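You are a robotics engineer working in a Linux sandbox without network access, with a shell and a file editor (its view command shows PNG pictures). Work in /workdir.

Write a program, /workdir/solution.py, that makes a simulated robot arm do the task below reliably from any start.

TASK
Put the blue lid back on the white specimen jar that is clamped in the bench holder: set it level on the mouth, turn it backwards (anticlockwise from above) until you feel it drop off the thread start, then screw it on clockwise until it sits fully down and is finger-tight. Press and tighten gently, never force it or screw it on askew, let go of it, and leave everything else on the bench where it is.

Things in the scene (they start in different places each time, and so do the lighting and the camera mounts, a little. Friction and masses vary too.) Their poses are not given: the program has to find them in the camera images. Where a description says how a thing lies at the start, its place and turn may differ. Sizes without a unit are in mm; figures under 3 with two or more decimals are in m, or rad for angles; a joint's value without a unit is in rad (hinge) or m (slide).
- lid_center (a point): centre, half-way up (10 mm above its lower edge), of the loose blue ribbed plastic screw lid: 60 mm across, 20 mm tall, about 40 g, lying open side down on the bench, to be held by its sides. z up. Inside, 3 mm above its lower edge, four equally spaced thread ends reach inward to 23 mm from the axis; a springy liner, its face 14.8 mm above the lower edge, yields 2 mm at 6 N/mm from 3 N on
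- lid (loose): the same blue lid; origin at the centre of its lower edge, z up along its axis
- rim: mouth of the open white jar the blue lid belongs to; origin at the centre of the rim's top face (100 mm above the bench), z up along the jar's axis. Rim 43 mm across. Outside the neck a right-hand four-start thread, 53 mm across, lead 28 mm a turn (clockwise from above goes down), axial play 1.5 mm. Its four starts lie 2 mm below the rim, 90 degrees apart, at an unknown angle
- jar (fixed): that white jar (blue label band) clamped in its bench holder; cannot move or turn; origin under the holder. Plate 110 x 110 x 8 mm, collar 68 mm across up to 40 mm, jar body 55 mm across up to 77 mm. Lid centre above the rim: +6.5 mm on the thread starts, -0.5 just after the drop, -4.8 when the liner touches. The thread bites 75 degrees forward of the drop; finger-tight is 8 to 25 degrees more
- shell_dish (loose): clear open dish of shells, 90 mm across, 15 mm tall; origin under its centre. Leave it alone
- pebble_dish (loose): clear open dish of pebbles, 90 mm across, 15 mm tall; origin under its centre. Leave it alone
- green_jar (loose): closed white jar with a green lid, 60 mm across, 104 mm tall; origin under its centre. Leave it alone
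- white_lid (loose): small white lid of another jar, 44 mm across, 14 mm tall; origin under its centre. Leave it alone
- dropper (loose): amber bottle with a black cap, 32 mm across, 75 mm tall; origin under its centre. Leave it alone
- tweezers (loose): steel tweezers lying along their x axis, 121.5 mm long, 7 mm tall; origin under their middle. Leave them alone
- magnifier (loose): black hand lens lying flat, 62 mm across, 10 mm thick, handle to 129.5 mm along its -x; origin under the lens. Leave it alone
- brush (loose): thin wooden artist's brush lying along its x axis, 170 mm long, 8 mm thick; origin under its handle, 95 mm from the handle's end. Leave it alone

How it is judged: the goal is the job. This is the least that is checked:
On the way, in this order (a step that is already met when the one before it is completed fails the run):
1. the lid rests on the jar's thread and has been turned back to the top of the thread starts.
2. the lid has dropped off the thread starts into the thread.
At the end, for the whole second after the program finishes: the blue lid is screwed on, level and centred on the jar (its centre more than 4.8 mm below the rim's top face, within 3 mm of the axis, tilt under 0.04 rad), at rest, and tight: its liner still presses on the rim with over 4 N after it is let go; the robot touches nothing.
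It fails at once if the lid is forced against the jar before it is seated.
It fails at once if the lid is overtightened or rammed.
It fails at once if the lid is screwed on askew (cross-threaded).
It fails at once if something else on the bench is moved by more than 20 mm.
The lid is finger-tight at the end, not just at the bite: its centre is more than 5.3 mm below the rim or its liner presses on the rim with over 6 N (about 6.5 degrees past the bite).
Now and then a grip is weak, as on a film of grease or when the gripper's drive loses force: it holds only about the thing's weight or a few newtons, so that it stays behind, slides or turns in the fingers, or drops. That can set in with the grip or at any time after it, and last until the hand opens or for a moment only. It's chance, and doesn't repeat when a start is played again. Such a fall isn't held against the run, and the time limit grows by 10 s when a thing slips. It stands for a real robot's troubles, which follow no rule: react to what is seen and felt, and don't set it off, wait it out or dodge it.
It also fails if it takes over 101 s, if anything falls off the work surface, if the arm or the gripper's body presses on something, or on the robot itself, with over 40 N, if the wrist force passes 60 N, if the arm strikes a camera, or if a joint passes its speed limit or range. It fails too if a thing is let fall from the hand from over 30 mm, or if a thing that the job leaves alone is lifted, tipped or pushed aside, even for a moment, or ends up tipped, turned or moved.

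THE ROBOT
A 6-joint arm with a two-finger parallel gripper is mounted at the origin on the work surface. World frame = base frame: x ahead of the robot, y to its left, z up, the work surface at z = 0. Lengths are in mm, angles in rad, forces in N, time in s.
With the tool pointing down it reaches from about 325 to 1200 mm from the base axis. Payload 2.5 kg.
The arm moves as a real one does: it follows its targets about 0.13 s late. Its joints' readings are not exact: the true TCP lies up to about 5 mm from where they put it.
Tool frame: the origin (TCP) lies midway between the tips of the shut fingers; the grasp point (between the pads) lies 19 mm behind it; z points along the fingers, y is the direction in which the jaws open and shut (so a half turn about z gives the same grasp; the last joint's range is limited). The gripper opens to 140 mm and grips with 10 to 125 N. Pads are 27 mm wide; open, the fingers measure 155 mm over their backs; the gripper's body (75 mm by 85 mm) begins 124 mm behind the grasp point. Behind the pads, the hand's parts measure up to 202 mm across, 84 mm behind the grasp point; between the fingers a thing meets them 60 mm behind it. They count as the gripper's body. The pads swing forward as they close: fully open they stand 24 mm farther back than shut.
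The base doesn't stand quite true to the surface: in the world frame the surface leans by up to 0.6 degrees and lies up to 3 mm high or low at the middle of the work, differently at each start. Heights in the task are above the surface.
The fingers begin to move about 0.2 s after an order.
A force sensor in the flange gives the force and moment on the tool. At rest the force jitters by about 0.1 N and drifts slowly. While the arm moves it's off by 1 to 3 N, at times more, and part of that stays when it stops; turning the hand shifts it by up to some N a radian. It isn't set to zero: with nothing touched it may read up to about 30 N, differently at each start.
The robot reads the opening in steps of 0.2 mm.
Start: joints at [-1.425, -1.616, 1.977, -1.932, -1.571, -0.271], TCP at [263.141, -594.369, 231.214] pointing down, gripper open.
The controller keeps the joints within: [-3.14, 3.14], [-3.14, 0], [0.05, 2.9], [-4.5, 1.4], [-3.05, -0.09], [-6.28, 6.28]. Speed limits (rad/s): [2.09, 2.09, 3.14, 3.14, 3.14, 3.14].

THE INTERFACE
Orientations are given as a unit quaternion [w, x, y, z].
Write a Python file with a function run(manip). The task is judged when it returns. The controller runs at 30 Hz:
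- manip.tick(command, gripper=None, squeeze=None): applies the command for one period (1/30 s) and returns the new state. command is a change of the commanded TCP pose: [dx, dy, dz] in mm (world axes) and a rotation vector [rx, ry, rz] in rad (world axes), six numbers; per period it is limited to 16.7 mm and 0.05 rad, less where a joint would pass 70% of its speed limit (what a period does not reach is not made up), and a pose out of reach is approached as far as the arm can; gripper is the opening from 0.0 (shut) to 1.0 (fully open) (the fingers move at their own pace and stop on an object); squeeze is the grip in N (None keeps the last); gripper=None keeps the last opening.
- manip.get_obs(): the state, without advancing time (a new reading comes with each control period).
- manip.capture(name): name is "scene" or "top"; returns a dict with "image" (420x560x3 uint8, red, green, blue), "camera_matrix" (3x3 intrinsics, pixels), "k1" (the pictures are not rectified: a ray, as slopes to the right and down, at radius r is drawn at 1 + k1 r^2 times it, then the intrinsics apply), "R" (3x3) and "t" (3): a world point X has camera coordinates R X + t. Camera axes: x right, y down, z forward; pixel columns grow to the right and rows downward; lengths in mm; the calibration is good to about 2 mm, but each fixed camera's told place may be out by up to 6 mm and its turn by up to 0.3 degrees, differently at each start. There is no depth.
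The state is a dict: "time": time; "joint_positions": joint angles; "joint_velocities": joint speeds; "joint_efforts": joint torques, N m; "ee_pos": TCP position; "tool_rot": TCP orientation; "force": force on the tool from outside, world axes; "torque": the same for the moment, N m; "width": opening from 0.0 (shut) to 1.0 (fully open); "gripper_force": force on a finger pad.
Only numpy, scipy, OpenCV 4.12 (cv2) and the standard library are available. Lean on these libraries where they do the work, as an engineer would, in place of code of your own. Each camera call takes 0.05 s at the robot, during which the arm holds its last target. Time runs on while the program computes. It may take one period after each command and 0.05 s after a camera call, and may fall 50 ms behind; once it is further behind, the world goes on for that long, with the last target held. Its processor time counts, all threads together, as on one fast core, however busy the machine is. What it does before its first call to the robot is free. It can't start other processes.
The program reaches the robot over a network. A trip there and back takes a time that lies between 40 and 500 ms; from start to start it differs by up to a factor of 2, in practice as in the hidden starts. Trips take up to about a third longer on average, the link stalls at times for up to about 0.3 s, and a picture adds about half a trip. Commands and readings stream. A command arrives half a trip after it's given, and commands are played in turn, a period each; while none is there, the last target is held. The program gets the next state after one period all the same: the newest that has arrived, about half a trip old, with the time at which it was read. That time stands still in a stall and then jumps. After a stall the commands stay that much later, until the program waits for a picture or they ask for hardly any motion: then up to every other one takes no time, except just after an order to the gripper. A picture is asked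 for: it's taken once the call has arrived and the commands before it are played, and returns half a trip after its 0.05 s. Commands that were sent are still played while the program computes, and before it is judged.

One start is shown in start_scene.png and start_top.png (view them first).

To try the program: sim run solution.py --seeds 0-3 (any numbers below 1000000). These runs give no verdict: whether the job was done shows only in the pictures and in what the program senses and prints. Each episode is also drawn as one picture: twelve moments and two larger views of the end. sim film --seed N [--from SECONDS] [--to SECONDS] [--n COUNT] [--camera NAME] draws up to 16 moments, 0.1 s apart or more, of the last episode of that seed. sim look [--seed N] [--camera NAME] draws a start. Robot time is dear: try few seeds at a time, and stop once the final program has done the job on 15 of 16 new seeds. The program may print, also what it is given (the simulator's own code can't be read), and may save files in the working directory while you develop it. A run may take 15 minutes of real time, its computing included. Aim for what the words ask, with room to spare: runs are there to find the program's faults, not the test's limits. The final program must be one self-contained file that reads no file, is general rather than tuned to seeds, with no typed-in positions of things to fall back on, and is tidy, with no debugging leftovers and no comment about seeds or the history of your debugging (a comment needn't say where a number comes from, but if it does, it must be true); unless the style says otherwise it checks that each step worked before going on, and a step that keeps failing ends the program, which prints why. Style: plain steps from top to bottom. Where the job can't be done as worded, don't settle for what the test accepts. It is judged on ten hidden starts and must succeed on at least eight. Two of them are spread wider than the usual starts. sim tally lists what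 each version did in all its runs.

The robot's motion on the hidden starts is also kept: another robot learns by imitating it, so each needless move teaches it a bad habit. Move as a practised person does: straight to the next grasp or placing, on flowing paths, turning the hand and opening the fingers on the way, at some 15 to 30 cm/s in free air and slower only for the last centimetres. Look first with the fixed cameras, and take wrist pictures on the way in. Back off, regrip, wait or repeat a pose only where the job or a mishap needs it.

View /workdir/start_scene.png

View /workdir/start_top.png

```bash
cd /workdir; ls -la; sim --help; sim run --help; sim look --help; sim film --help; nproc; python3 -V
```

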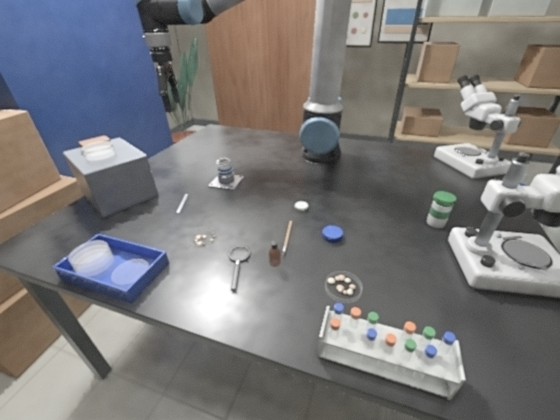

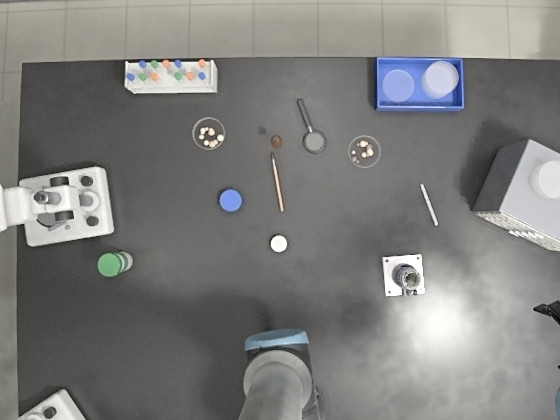

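```text
total 600
drwxr-xr-x  3 agent agent   4096 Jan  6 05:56 .
drwxr-xr-x 23 root  root    4096 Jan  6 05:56 ..
drwxr-xr-x  2 agent agent   4096 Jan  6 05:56 pics
-rw-r--r--  1 agent agent 307840 Jan  1  1970 start_scene.png
-rw-r--r--  1 agent agent 289444 Jan  1  1970 start_top.png
usage: sim [-h] {run,look,film,tally} ...

positional arguments:
  {run,look,film,tally}

options:
  -h, --help            show this help message and exit
usage: sim run [-h] [--seeds SEEDS] [--film] program

positional arguments:
  program

options:
  -h, --help     show this help message and exit
  --seeds SEEDS
  --film
usage: sim look [-h] [--seed SEED] [--camera CAMERA]

options:
  -h, --help       show this help message and exit
  --seed SEED
  --camera CAMERA
usage: sim film [-h] [--seed SEED] [--from START] [--to STOP] [--n N]
                [--camera CAMERA]

options:
  -h, --help       show this help message and exit
  --seed SEED
  --from START
  --to STOP
  --n N
  --camera CAMERA
4
Python 3.13.15
```

```bash
cd /workdir; for s in 1 2 3 4 5 6; do sim look --seed $s; done; ls -la . pics; sim tally
```

```text
picture: /workdir/pics/look_1.png
picture: /workdir/pics/look_2.png
picture: /workdir/pics/look_3.png
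picture: /workdir/pics/look_4.png
picture: /workdir/pics/look_5.png
picture: /workdir/pics/look_6.png
.:
total 600
drwxr-xr-x  3 agent agent   4096 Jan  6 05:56 .
drwxr-xr-x 23 root  root    4096 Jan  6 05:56 ..
drwxr-xr-x  2 agent agent   4096 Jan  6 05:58 pics
-rw-r--r--  1 agent agent 307840 Jan  1  1970 start_scene.png
-rw-r--r--  1 agent agent 289444 Jan  1  1970 start_top.png

pics:
total 1848
drwxr-xr-x 2 agent agent   4096 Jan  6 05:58 .
drwxr-xr-x 3 agent agent   4096 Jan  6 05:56 ..
-rw-r--r-- 1 agent agent 308135 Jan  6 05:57 look_1.png
-rw-r--r-- 1 agent agent 311815 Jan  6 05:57 look_2.png
-rw-r--r-- 1 agent agent 307706 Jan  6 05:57 look_3.png
-rw-r--r-- 1 agent agent 313000 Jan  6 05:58 look_4.png
-rw-r--r-- 1 agent agent 312530 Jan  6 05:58 look_5.png
-rw-r--r-- 1 agent agent 311533 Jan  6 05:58 look_6.png
no runs yet
```

```bash
cd /workdir; mkdir -p dev; for s in 1 2 3 4 5 6; do cp pics/look_$s.png dev/look_scene_$s.png; sim look --seed $s --camera top; done; ls pics; python3 -c "
import cv2,numpy as np,glob
a=[cv2.imread(f'dev/look_scene_{s}.png') for s in range(1,7)]
cv2.imwrite('dev/m.png',np.vstack([np.hstack(a[:3]),np.hstack(a[3:])]))
"
```

View /workdir/dev/m.png

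```text
picture: /workdir/pics/look_7.png
picture: /workdir/pics/look_8.png
picture: /workdir/pics/look_9.png
picture: /workdir/pics/look_10.png
picture: /workdir/pics/look_11.png
picture: /workdir/pics/look_12.png
look_1.png
look_10.png
look_11.png
look_12.png
look_2.png
look_3.png
look_4.png
look_5.png
look_6.png
look_7.png
look_8.png
look_9.png
```

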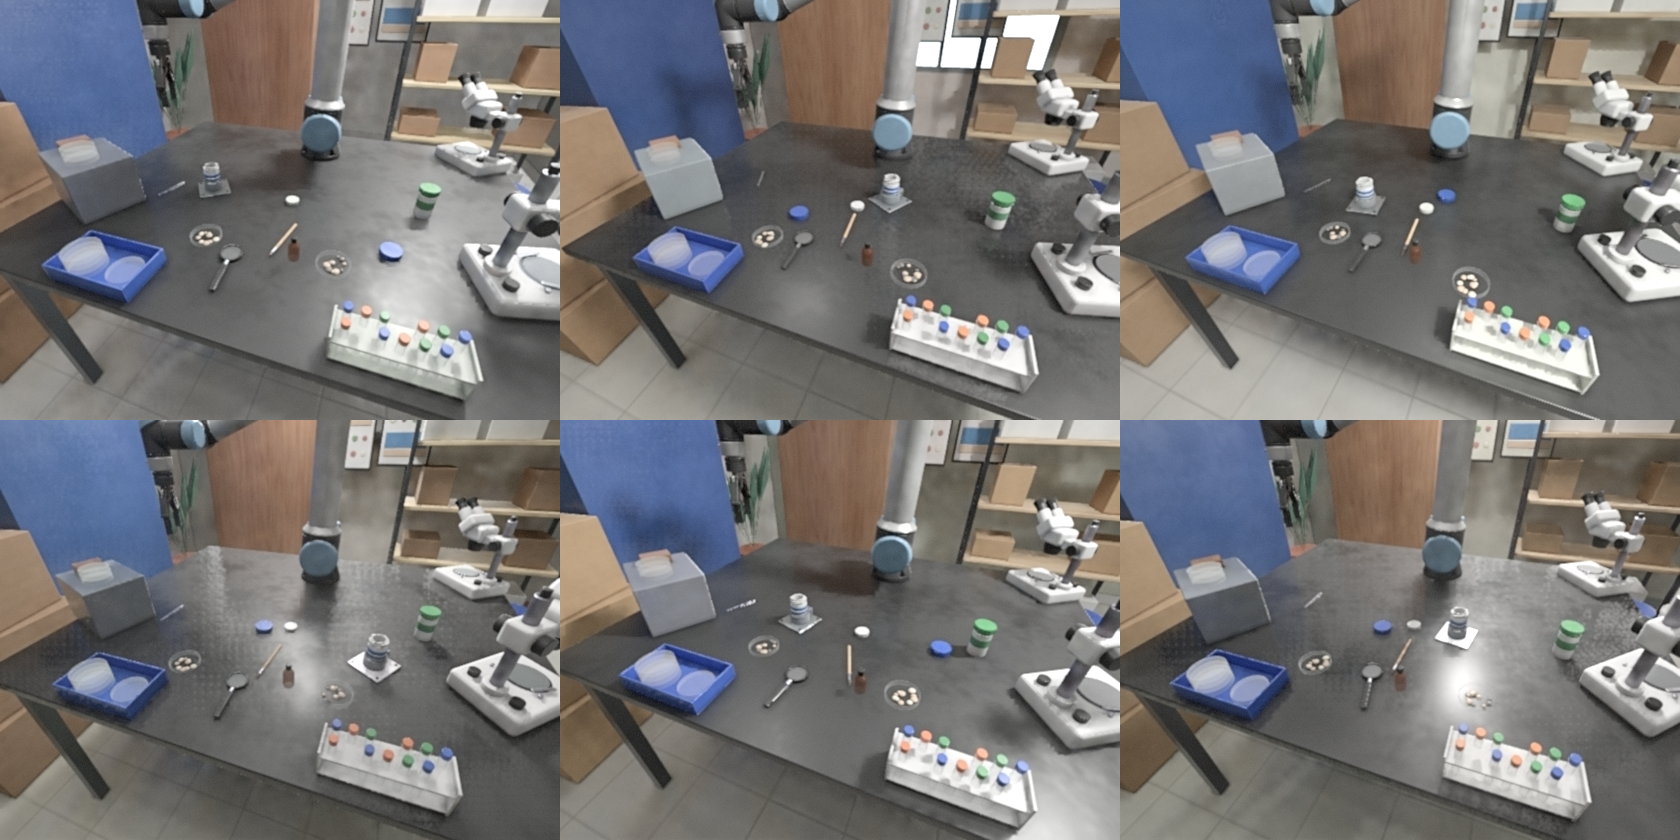

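```bash
cd /workdir; python3 -c "
import cv2,numpy as np,glob
a=[cv2.imread(f'pics/look_{s}.png') for s in range(7,13)]
cv2.imwrite('dev/m.png',np.vstack([np.hstack(a[:3]),np.hstack(a[3:])]))
"
cat > dev/cap.py <<'E'
import numpy as np, pickle, time
def run(manip):
    o=manip.get_obs(); print(o)
    d={n:manip.capture(n) for n in ("scene","top")}
    o2=manip.get_obs(); print(o2['time'])
    for n in d: print(n,{k:v for k,v in d[n].items() if k!='image'}, -np.array(d[n]['R']).T@np.array(d[n]['t']))
    pickle.dump(d,open(f'/workdir/dev/cap_{int(abs(o["force"][0])*1000)}.pkl','wb'))
E
time sim run dev/cap.py --seeds 1-2; ls dev pics
```

View /workdir/dev/m.png

```text
seed 1: ran (1.71 s)
  peaks (forces smoothed over 0.04 s; joint_speed as a share of its limit): {'wrist_N': 0.03, 'joint_speed': 0.0}
  printed:
    {'time': 0.0, 'joint_positions': array([-1.42499956, -1.61629884,  1.97740029, -1.9319014 , -1.57079804,
           -0.27099891]), 'joint_velocities': array([-1.81509514e-04,  2.73991981e-04, -1.18877858e-03, -4.36831676e-06,
            8.67769487e-04,  9.68618330e-04]), 'joint_efforts': array([ 3.61406558e-01, -4.00661545e+01, -4.45878806e+01, -4.28865246e+00,
            7.02381862e-02,  3.84466869e-02]), 'ee_pos': array([ 263.14168525, -594.36965413,  231.21287138]), 'tool_rot': array([ 1.93028414e-06,  8.38102778e-01, -5.45512358e-01,  5.59348727e-07]), 'force': array([ 0.69858605, -4.89994257, -2.16479929]), 'torque': array([0.0228195 , 0.00954811, 0.00539788]), 'gripper_force': 0.0, 'width': 0.9995142857142856}
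    0.3583
    scene {'camera_matrix': array([[280.27973857,   0.        , 284.12162169],
           [  0.        , 280.27973857, 205.65925614],
           [  0.        ,   0.        ,   1.        ]]), 'k1': -0.007265946458873345, 'R': array([[-0.30656613,  0.95179763,  0.00992393],
           [ 0.5203361 ,  0.17630796, -0.83556319],
           [-0.79703673, -0.2509916 , -0.54930471]]), 't': array([ 173.24661022, -254.8310557 , 1350.46439866])} [1262.07907118  218.98824697  527.16971908]
    top {'camera_matrix': array([[444.68053829,   0.        , 284.53826244],
           [  0.        , 444.68053829, 198.0849007 ],
           [  0.        ,   0.        ,   1.        ]]), 'k1': -0.07743341048748718, 'R': array([[-2.01614010e-02, -9.99795561e-01, -1.53412334e-03],
           [-9.97431667e-01,  2.02191652e-02, -6.87113856e-02],
           [ 6.87283571e-02,  1.44865403e-04, -9.97635400e-01]]), 't': array([  13.85197144,  613.71786826, 1205.94003251])} [ 529.53863457    1.26557763 1245.27912282]
seed 2: ran (1.8 s)
  peaks (forces smoothed over 0.04 s; joint_speed as a share of its limit): {'wrist_N': 0.03, 'joint_speed': 0.0}
  printed:
    {'time': 0.0, 'joint_positions': array([-1.4249968 , -1.6162987 ,  1.97740154, -1.93189949, -1.57080047,
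           -0.27099726]), 'joint_velocities': array([-0.00038089, -0.00063809,  0.00141449,  0.00023954,  0.00163941,
           -0.00064853]), 'joint_efforts': array([-2.91852051e-01, -3.96279370e+01, -4.47163460e+01, -4.30972561e+00,
            2.38812427e-03, -2.96933255e-02]), 'ee_pos': array([ 263.14225761, -594.36768401,  231.21173046]), 'tool_rot': array([ 1.49319051e-06,  8.38103081e-01, -5.45511894e-01, -1.44816664e-06]), 'force': array([-0.20317491, -1.76614007, -7.22614946]), 'torque': array([ 0.04939648, -0.10504726,  0.02610358]), 'gripper_force': 0.0, 'width': 0.9995142857142856}
    0.4333
    scene {'camera_matrix': array([[280.27973857,   0.        , 284.12162169],
           [  0.        , 280.27973857, 205.65925614],
           [  0.        ,   0.        ,   1.        ]]), 'k1': -0.007265946458873345, 'R': array([[-0.35290974,  0.93555893, -0.01357184],
           [ 0.53564231,  0.19011838, -0.82276504],
           [-0.76716493, -0.29763145, -0.56821958]]), 't': array([ 230.14733476, -267.93145827, 1366.70766006])} [1273.22684795  242.3974881   559.26893488]
    top {'camera_matrix': array([[444.68053829,   0.        , 284.53826244],
           [  0.        , 444.68053829, 198.0849007 ],
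           [  0.        ,   0.        ,   1.        ]]), 'k1': -0.07743341048748718, 'R': array([[ 0.01456152, -0.99971673,  0.01882629],
           [-0.9971322 , -0.01591717, -0.07398658],
           [ 0.07426529, -0.01769495, -0.99708152]]), 't': array([ -22.35188666,  619.52208707, 1206.68331329])} [ 528.45621775    8.86767841 1249.41875765]
2 run
dev:
cap.py
cap_203.pkl
cap_698.pkl
look_scene_1.png
look_scene_2.png
look_scene_3.png
look_scene_4.png
look_scene_5.png
look_scene_6.png
m.png

pics:
look_1.png
look_10.png
look_11.png
look_12.png
look_2.png
look_3.png
look_4.png
look_5.png
look_6.png
look_7.png
look_8.png
look_9.png

real	0m13.984s
user	0m0.042s
sys	0m0.004s
```

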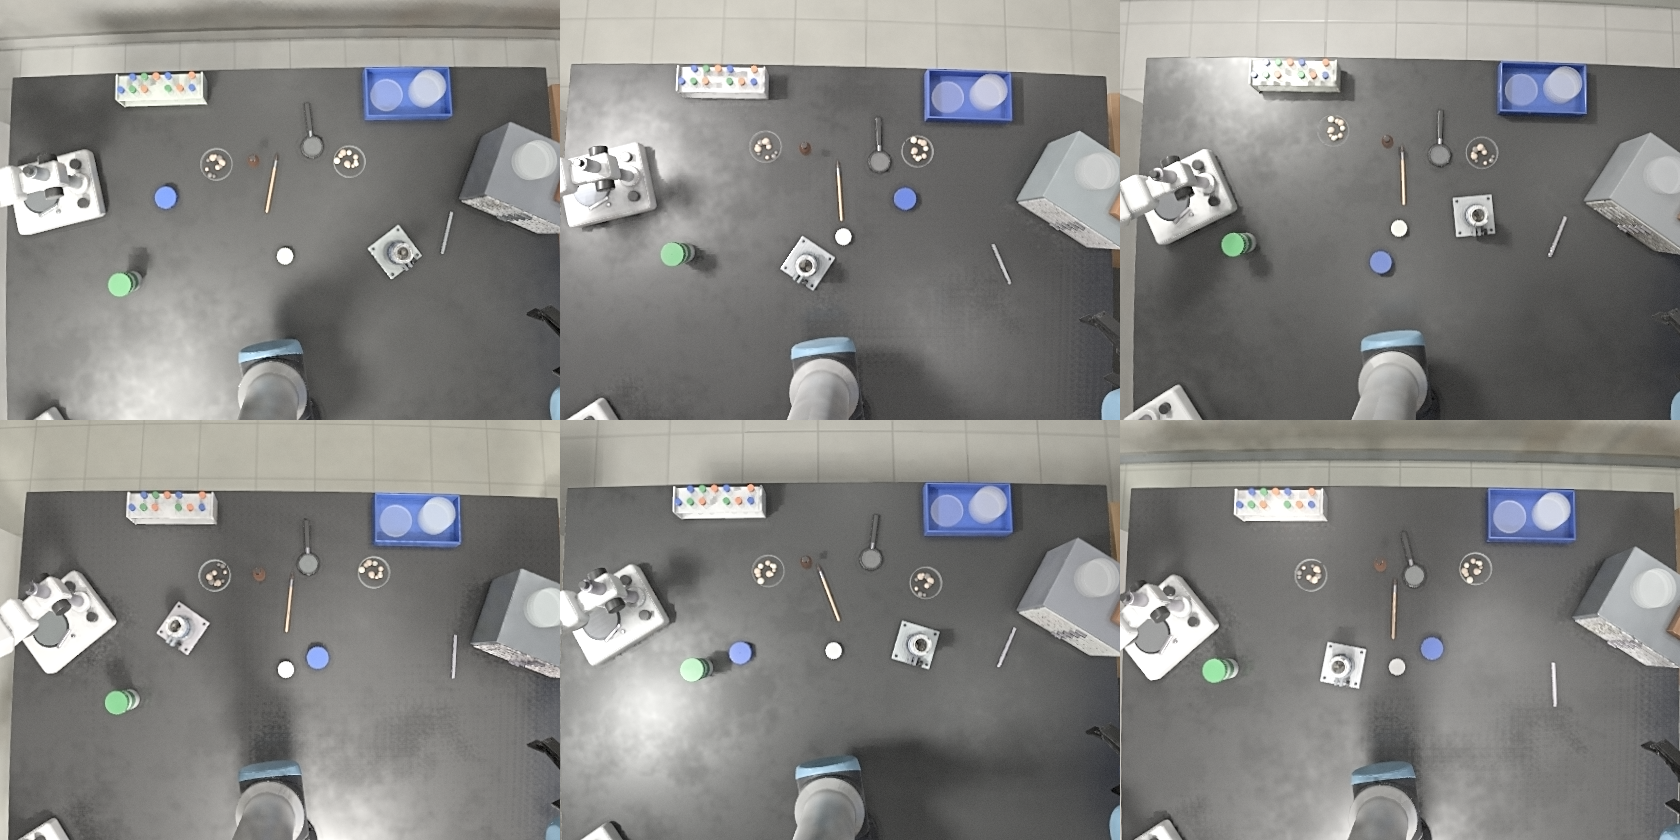

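```bash
cd /workdir; python3 -c "
import cv2,numpy as np,glob
top=[cv2.imread(f'pics/look_{s}.png') for s in range(7,13)]
sc=[cv2.imread(f'pics/look_{s}.png') for s in range(1,7)]
pt=[(397,252),(247,263),(355,215),(182,207),(357,224),(222,245)]
ps=[(213,180),(331,192),(245,195),(376,235),(239,192),(338,207)]
c=lambda im,p:cv2.resize(im[p[1]-32:p[1]+32,p[0]-32:p[0]+32],None,fx=5,fy=5,interpolation=cv2.INTER_CUBIC)
cv2.imwrite('dev/m.png',np.vstack([np.hstack([c(a,p) for a,p in zip(top,pt)]),np.hstack([c(a,p) for a,p in zip(sc,ps)])]))
"
```

View /workdir/dev/m.png

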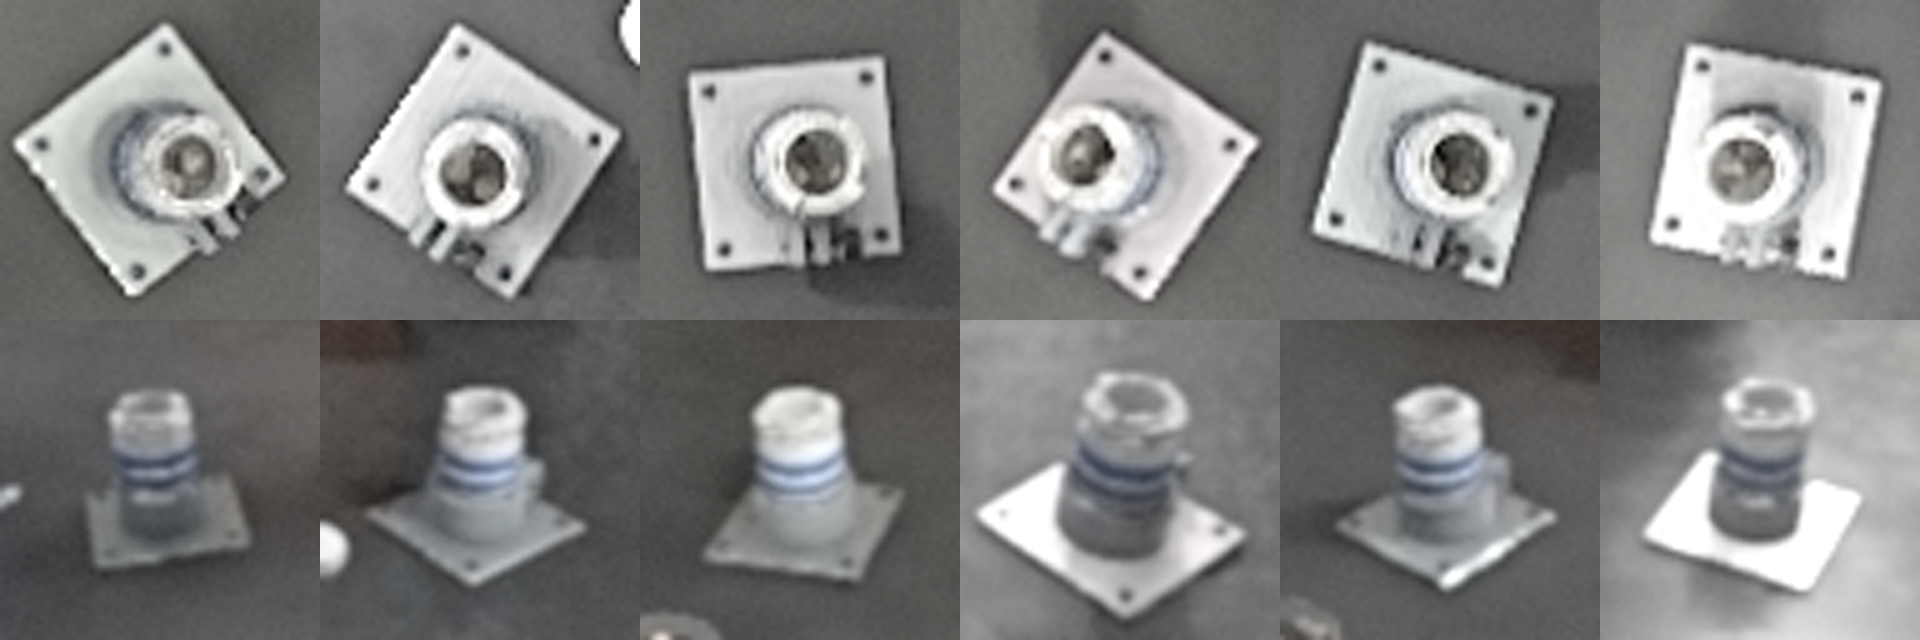

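```bash
cd /workdir; for i in 1 2 3 4 5 6; do cp pics/look_$((i+6)).png dev/look_top_$i.png; done
cat > dev/looks.sh <<'E'
for s in $(seq 7 36); do for c in top scene; do p=$(sim look --seed $s --camera $c | awk '{print $2}'); mv $p dev/look_${c}_$s.png; done; done
E
time bash dev/looks.sh; python3 -c "
import cv2,numpy as np,glob
a=[cv2.resize(cv2.imread(f'dev/look_top_{s}.png')[40:360],None,fx=.7,fy=.7,interpolation=cv2.INTER_AREA) for s in range(7,37)]
cv2.imwrite('dev/m.png',np.vstack([np.hstack(a[i:i+5]) for i in range(0,30,5)]))
"
```

View /workdir/dev/m.png

```text

real	3m24.864s
user	0m2.677s
sys	0m0.971s
```

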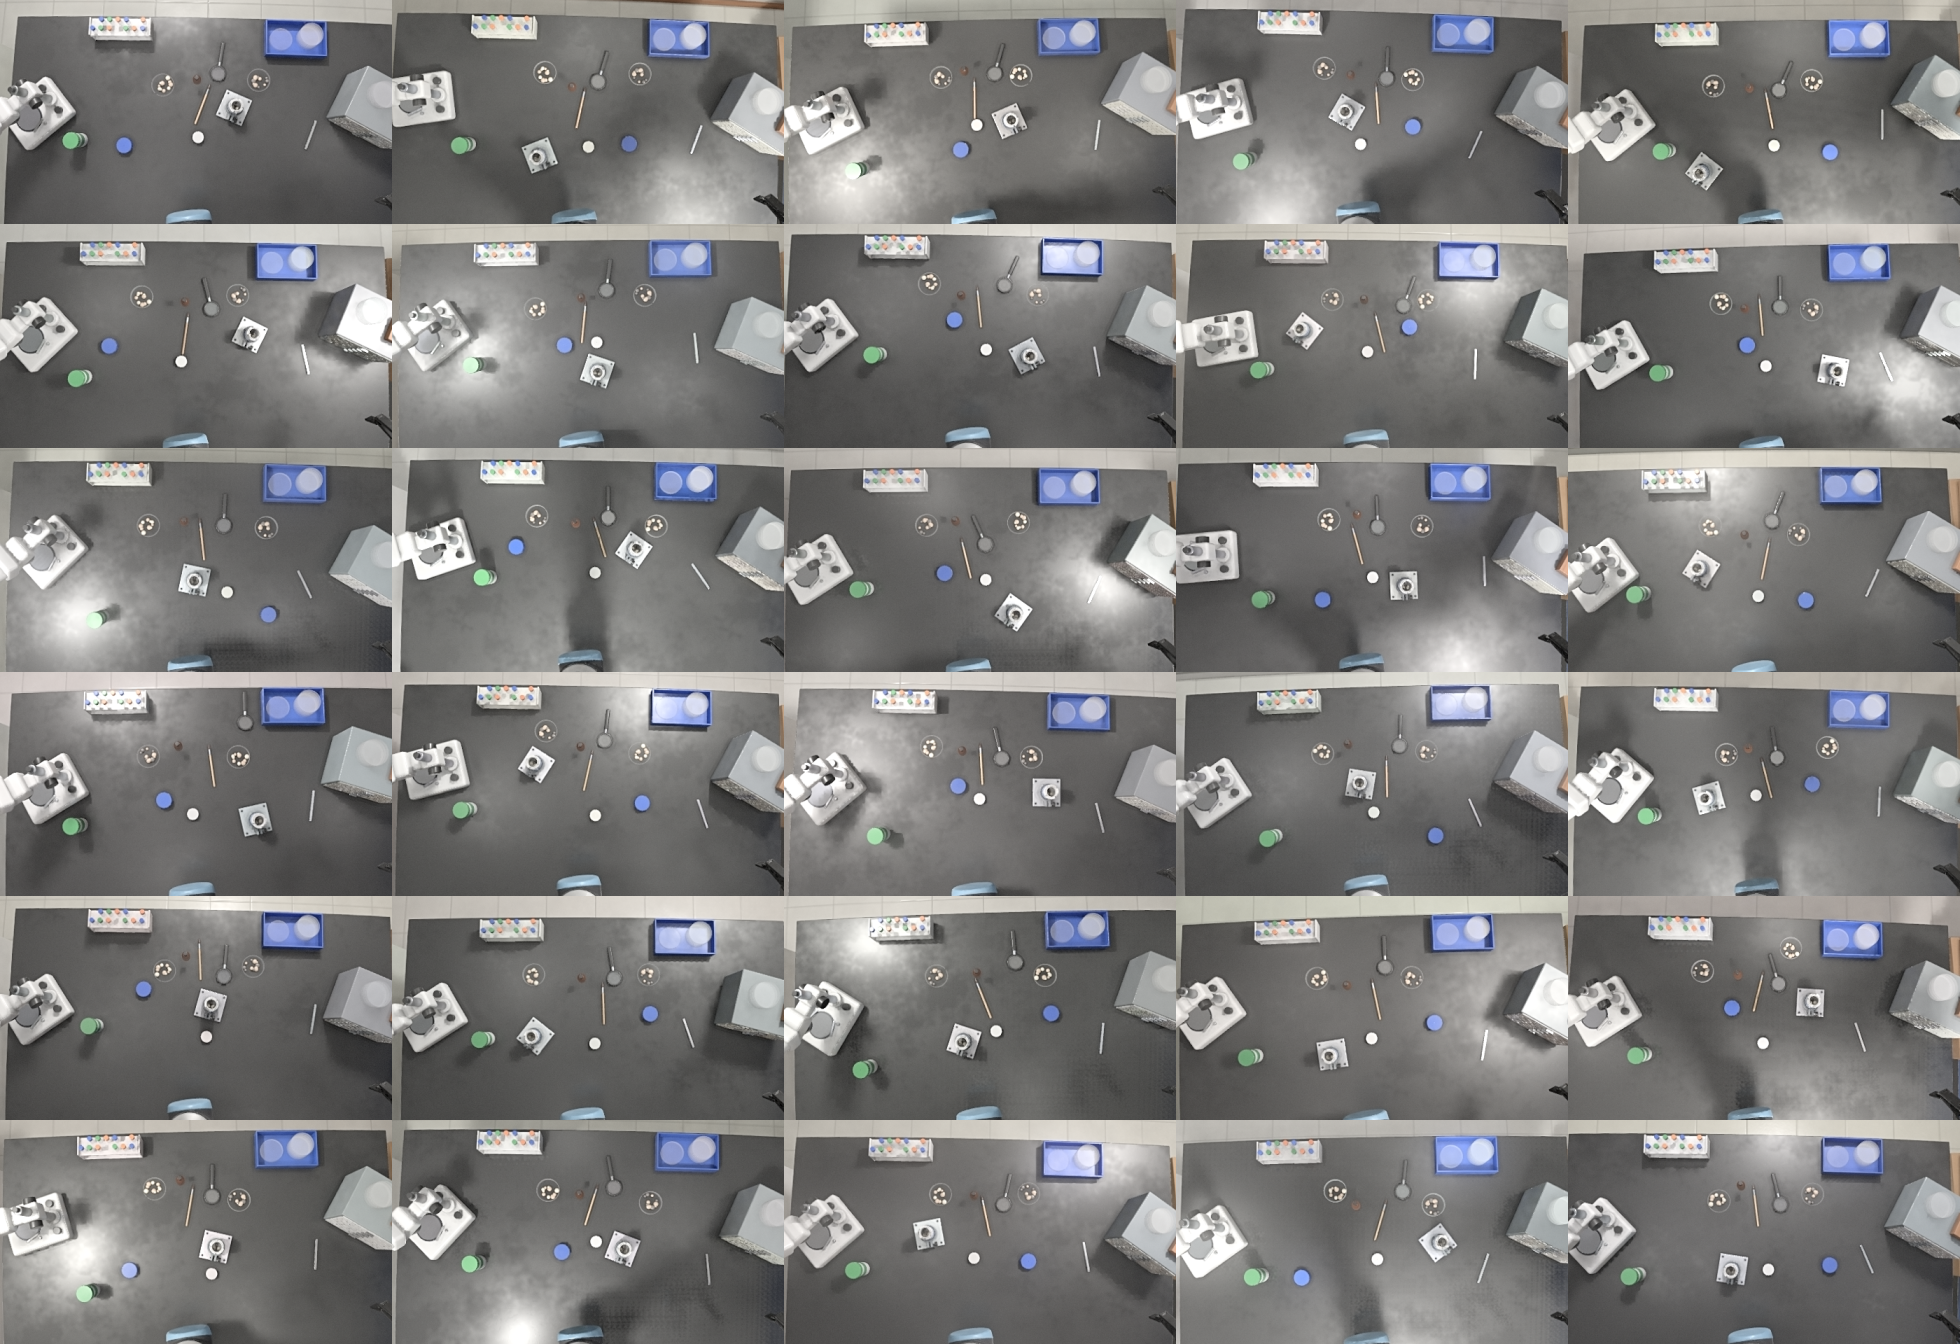

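```bash
cd /workdir; cat > dev/lib.py <<'E'
import numpy as np, cv2
from scipy.spatial.transform import Rotation
from scipy.interpolate import BSpline
class View:
    def __init__(s,shot):
        s.shot=shot
        s.image=np.asarray(shot['image']).astype(np.float32); s.K=np.asarray(shot['camera_matrix'],float); s.k1=shot['k1']
        s.R=np.asarray(shot['R'],float); s.t=np.asarray(shot['t'],float); s.eye=-s.R.T@s.t
        r,g,b=cv2.split(s.image); s.grey=(r+g+b)/3; s.blue=b-(r+g)/2
    def project(s,X):
        c=np.asarray(X,float)@s.R.T+s.t; p=c[...,:2]/c[...,2:]
        p=p*(1+s.k1*(p**2).sum(-1,keepdims=True))
        return p*np.diag(s.K)[:2]+s.K[:2,2]
    def lift(s,px,z):
        px=np.asarray(px,float)
        p=cv2.undistortPoints(px.reshape(-1,1,2),s.K,np.array([s.k1,0,0,0])).reshape(-1,2)
        d=np.c_[p,np.ones(len(p))]@s.R
        return (s.eye+d*(z-s.eye[2])/d[:,2:]).reshape(px.shape[:-1]+(3,))
    def sample(s,ch,X):
        p=s.project(X).astype(np.float32); sh=p.shape[:-1]; p=p.reshape(sh[0],-1,2)
        o=cv2.remap(ch,p[...,0],p[...,1],cv2.INTER_LINEAR,borderMode=cv2.BORDER_REPLICATE)
        return o.reshape(sh+ch.shape[2:])
def grid(xs,ys,z):
    X,Y=np.meshgrid(xs,ys,indexing='ij'); return np.dstack([X,Y,np.full(X.shape,z)])
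def find_lid(top):
    m=(top.blue>35).astype(np.uint8); best=None
    for c in cv2.findContours(m,cv2.RETR_EXTERNAL,cv2.CHAIN_APPROX_NONE)[0]:
        if len(c)<30: continue
        P=top.lift(c[:,0],18)[:,:2].astype(np.float32)
        (x,y),r=cv2.minEnclosingCircle(P); a=cv2.contourArea(P)
        cost=abs(r-30)/30+abs(1-a/(np.pi*r*r))
        if best is None or cost<best[0]: best=(cost,np.array([x,y]))
    return best
def find_jar(top):
    xs=np.arange(250,900,2.);ys=np.arange(-550,550,2.)
    im=top.sample(top.grey,grid(xs,ys,100.))
    r=np.hypot(*np.meshgrid(*[np.arange(-26,27,2.)]*2))
    k=(r>19)*(r<25)/((r>19)*(r<25)).sum()-(r<13)/(r<13).sum()
    sc=cv2.filter2D(im,-1,k)
    out=[]
    for _ in range(3):
        i,j=np.unravel_index(sc.argmax(),sc.shape); out.append((sc[i,j],np.array([xs[i],ys[j]])))
        sc[max(i-15,0):i+15,max(j-15,0):j+15]=-99
    return out
E
cat > dev/t1.py <<'E'
from lib import *
import pickle
d=pickle.load(open('cap_698.pkl','rb'))
for s in range(1,37):
    sh=dict(d['top']); sh['image']=cv2.imread(f'look_top_{s}.png')[...,::-1]
    v=View(sh); l=find_lid(v); print(s,round(l[0],2),l[1].round(),[(int(a),b.tolist()) for a,b in find_jar(v)])
E
cd dev; python3 t1.py; python3 -c "import matplotlib; print(matplotlib.__version__)"
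```

```text
1 0.19 [624. 333.] [(116, [608.0, 528.0]), (92, [460.0, -300.0]), (91, [708.0, 548.0])]
2 0.14 [ 610. -166.] [(137, [438.0, 106.0]), (79, [624.0, 548.0]), (61, [740.0, 518.0])]
3 0.08 [441.  71.] [(135, [562.0, -186.0]), (127, [612.0, 502.0]), (99, [704.0, 548.0])]
4 0.14 [504. -86.] [(137, [624.0, 508.0]), (130, [594.0, 286.0]), (63, [666.0, 548.0])]
5 0.16 [525. 292.] [(150, [536.0, -192.0]), (91, [628.0, 522.0]), (72, [898.0, 198.0])]
6 0.11 [530. -72.] [(114, [486.0, 174.0]), (70, [612.0, 548.0]), (54, [734.0, -176.0])]
7 0.17 [484. 301.] [(136, [628.0, -134.0]), (110, [622.0, 528.0]), (59, [708.0, 128.0])]
8 0.1 [ 481. -144.] [(126, [442.0, 206.0]), (60, [746.0, 174.0]), (58, [848.0, -432.0])]
9 0.1 [463.  94.] [(153, [572.0, -98.0]), (100, [574.0, 504.0]), (97, [666.0, 548.0])]
10 0.12 [ 549. -145.] [(130, [608.0, 114.0]), (112, [602.0, 514.0]), (88, [704.0, 548.0])]
11 0.15 [ 447. -241.] [(114, [576.0, 484.0]), (108, [660.0, 548.0]), (101, [382.0, 256.0])]
12 0.24 [576. 360.] [(140, [612.0, -202.0]), (107, [642.0, 524.0]), (63, [854.0, -432.0])]
13 0.1 [576. 109.] [(115, [470.0, -18.0]), (67, [520.0, 414.0]), (65, [734.0, 524.0])]
14 0.17 [677. 115.] [(135, [528.0, -170.0]), (84, [626.0, 536.0]), (63, [818.0, -422.0])]
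15 0.13 [ 643. -134.] [(115, [638.0, 282.0]), (109, [672.0, 514.0]), (106, [566.0, 496.0])]
16 0.14 [576.  83.] [(141, [470.0, -256.0]), (130, [542.0, 508.0]), (70, [630.0, 548.0])]
17 0.15 [ 391. -265.] [(131, [528.0, 24.0]), (81, [666.0, 478.0]), (75, [746.0, 548.0])]
18 0.22 [669. 301.] [(139, [736.0, 526.0]), (136, [636.0, 496.0]), (134, [644.0, -168.0])]
19 0.11 [561. 156.] [(135, [402.0, -114.0]), (81, [580.0, 548.0]), (62, [850.0, -424.0])]
20 0.16 [458. 212.] [(122, [504.0, -112.0]), (60, [754.0, 178.0]), (45, [464.0, -114.0])]
21 0.14 [ 448. -145.] [(114, [582.0, 264.0]), (112, [566.0, 548.0]), (56, [530.0, 496.0])]
22 0.16 [549. 143.] [(146, [622.0, 548.0]), (134, [466.0, -212.0]), (109, [594.0, 478.0])]
23 0.13 [ 531. -197.] [(133, [692.0, 218.0]), (106, [638.0, 516.0]), (90, [744.0, 542.0])]
24 0.13 [604. 102.] [(132, [570.0, -246.0]), (86, [608.0, 502.0]), (73, [654.0, 548.0])]
25 0.12 [ 403. -231.] [(122, [612.0, 60.0]), (93, [582.0, 526.0]), (67, [868.0, -430.0])]
26 0.09 [ 606. -175.] [(141, [556.0, 234.0]), (133, [642.0, 492.0]), (57, [676.0, 454.0])]
27 0.15 [690. 222.] [(134, [620.0, -42.0]), (78, [612.0, 532.0]), (56, [580.0, 486.0])]
28 0.11 [ 582. -230.] [(129, [506.0, 226.0]), (106, [578.0, 526.0]), (80, [824.0, -456.0])]
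29 0.18 [ 584. -265.] [(124, [480.0, 84.0]), (104, [618.0, 514.0]), (66, [728.0, -224.0])]
30 0.15 [ 547. -230.] [(122, [432.0, 176.0]), (102, [606.0, 548.0]), (70, [862.0, -434.0])]
31 0.14 [613. 143.] [(137, [628.0, -172.0]), (87, [604.0, 534.0]), (47, [538.0, 524.0])]
32 0.11 [465. 280.] [(128, [548.0, -60.0]), (72, [410.0, 398.0]), (71, [602.0, 472.0])]
33 0.15 [534. 120.] [(135, [538.0, -118.0]), (132, [680.0, 500.0]), (73, [556.0, -48.0])]
34 0.13 [ 491. -173.] [(122, [610.0, 218.0]), (95, [632.0, 512.0]), (78, [828.0, -438.0])]
35 0.22 [436. 295.] [(115, [562.0, -244.0]), (93, [586.0, 548.0]), (57, [754.0, 144.0])]
36 0.14 [ 474. -240.] [(128, [466.0, 140.0]), (54, [730.0, 186.0]), (47, [580.0, 524.0])]
Traceback (most recent call last):
  File "<string>", line 1, in <module>
    import matplotlib; print(matplotlib.__version__)
    ^^^^^^^^^^^^^^^^^
ModuleNotFoundError: No module named 'matplotlib'
```

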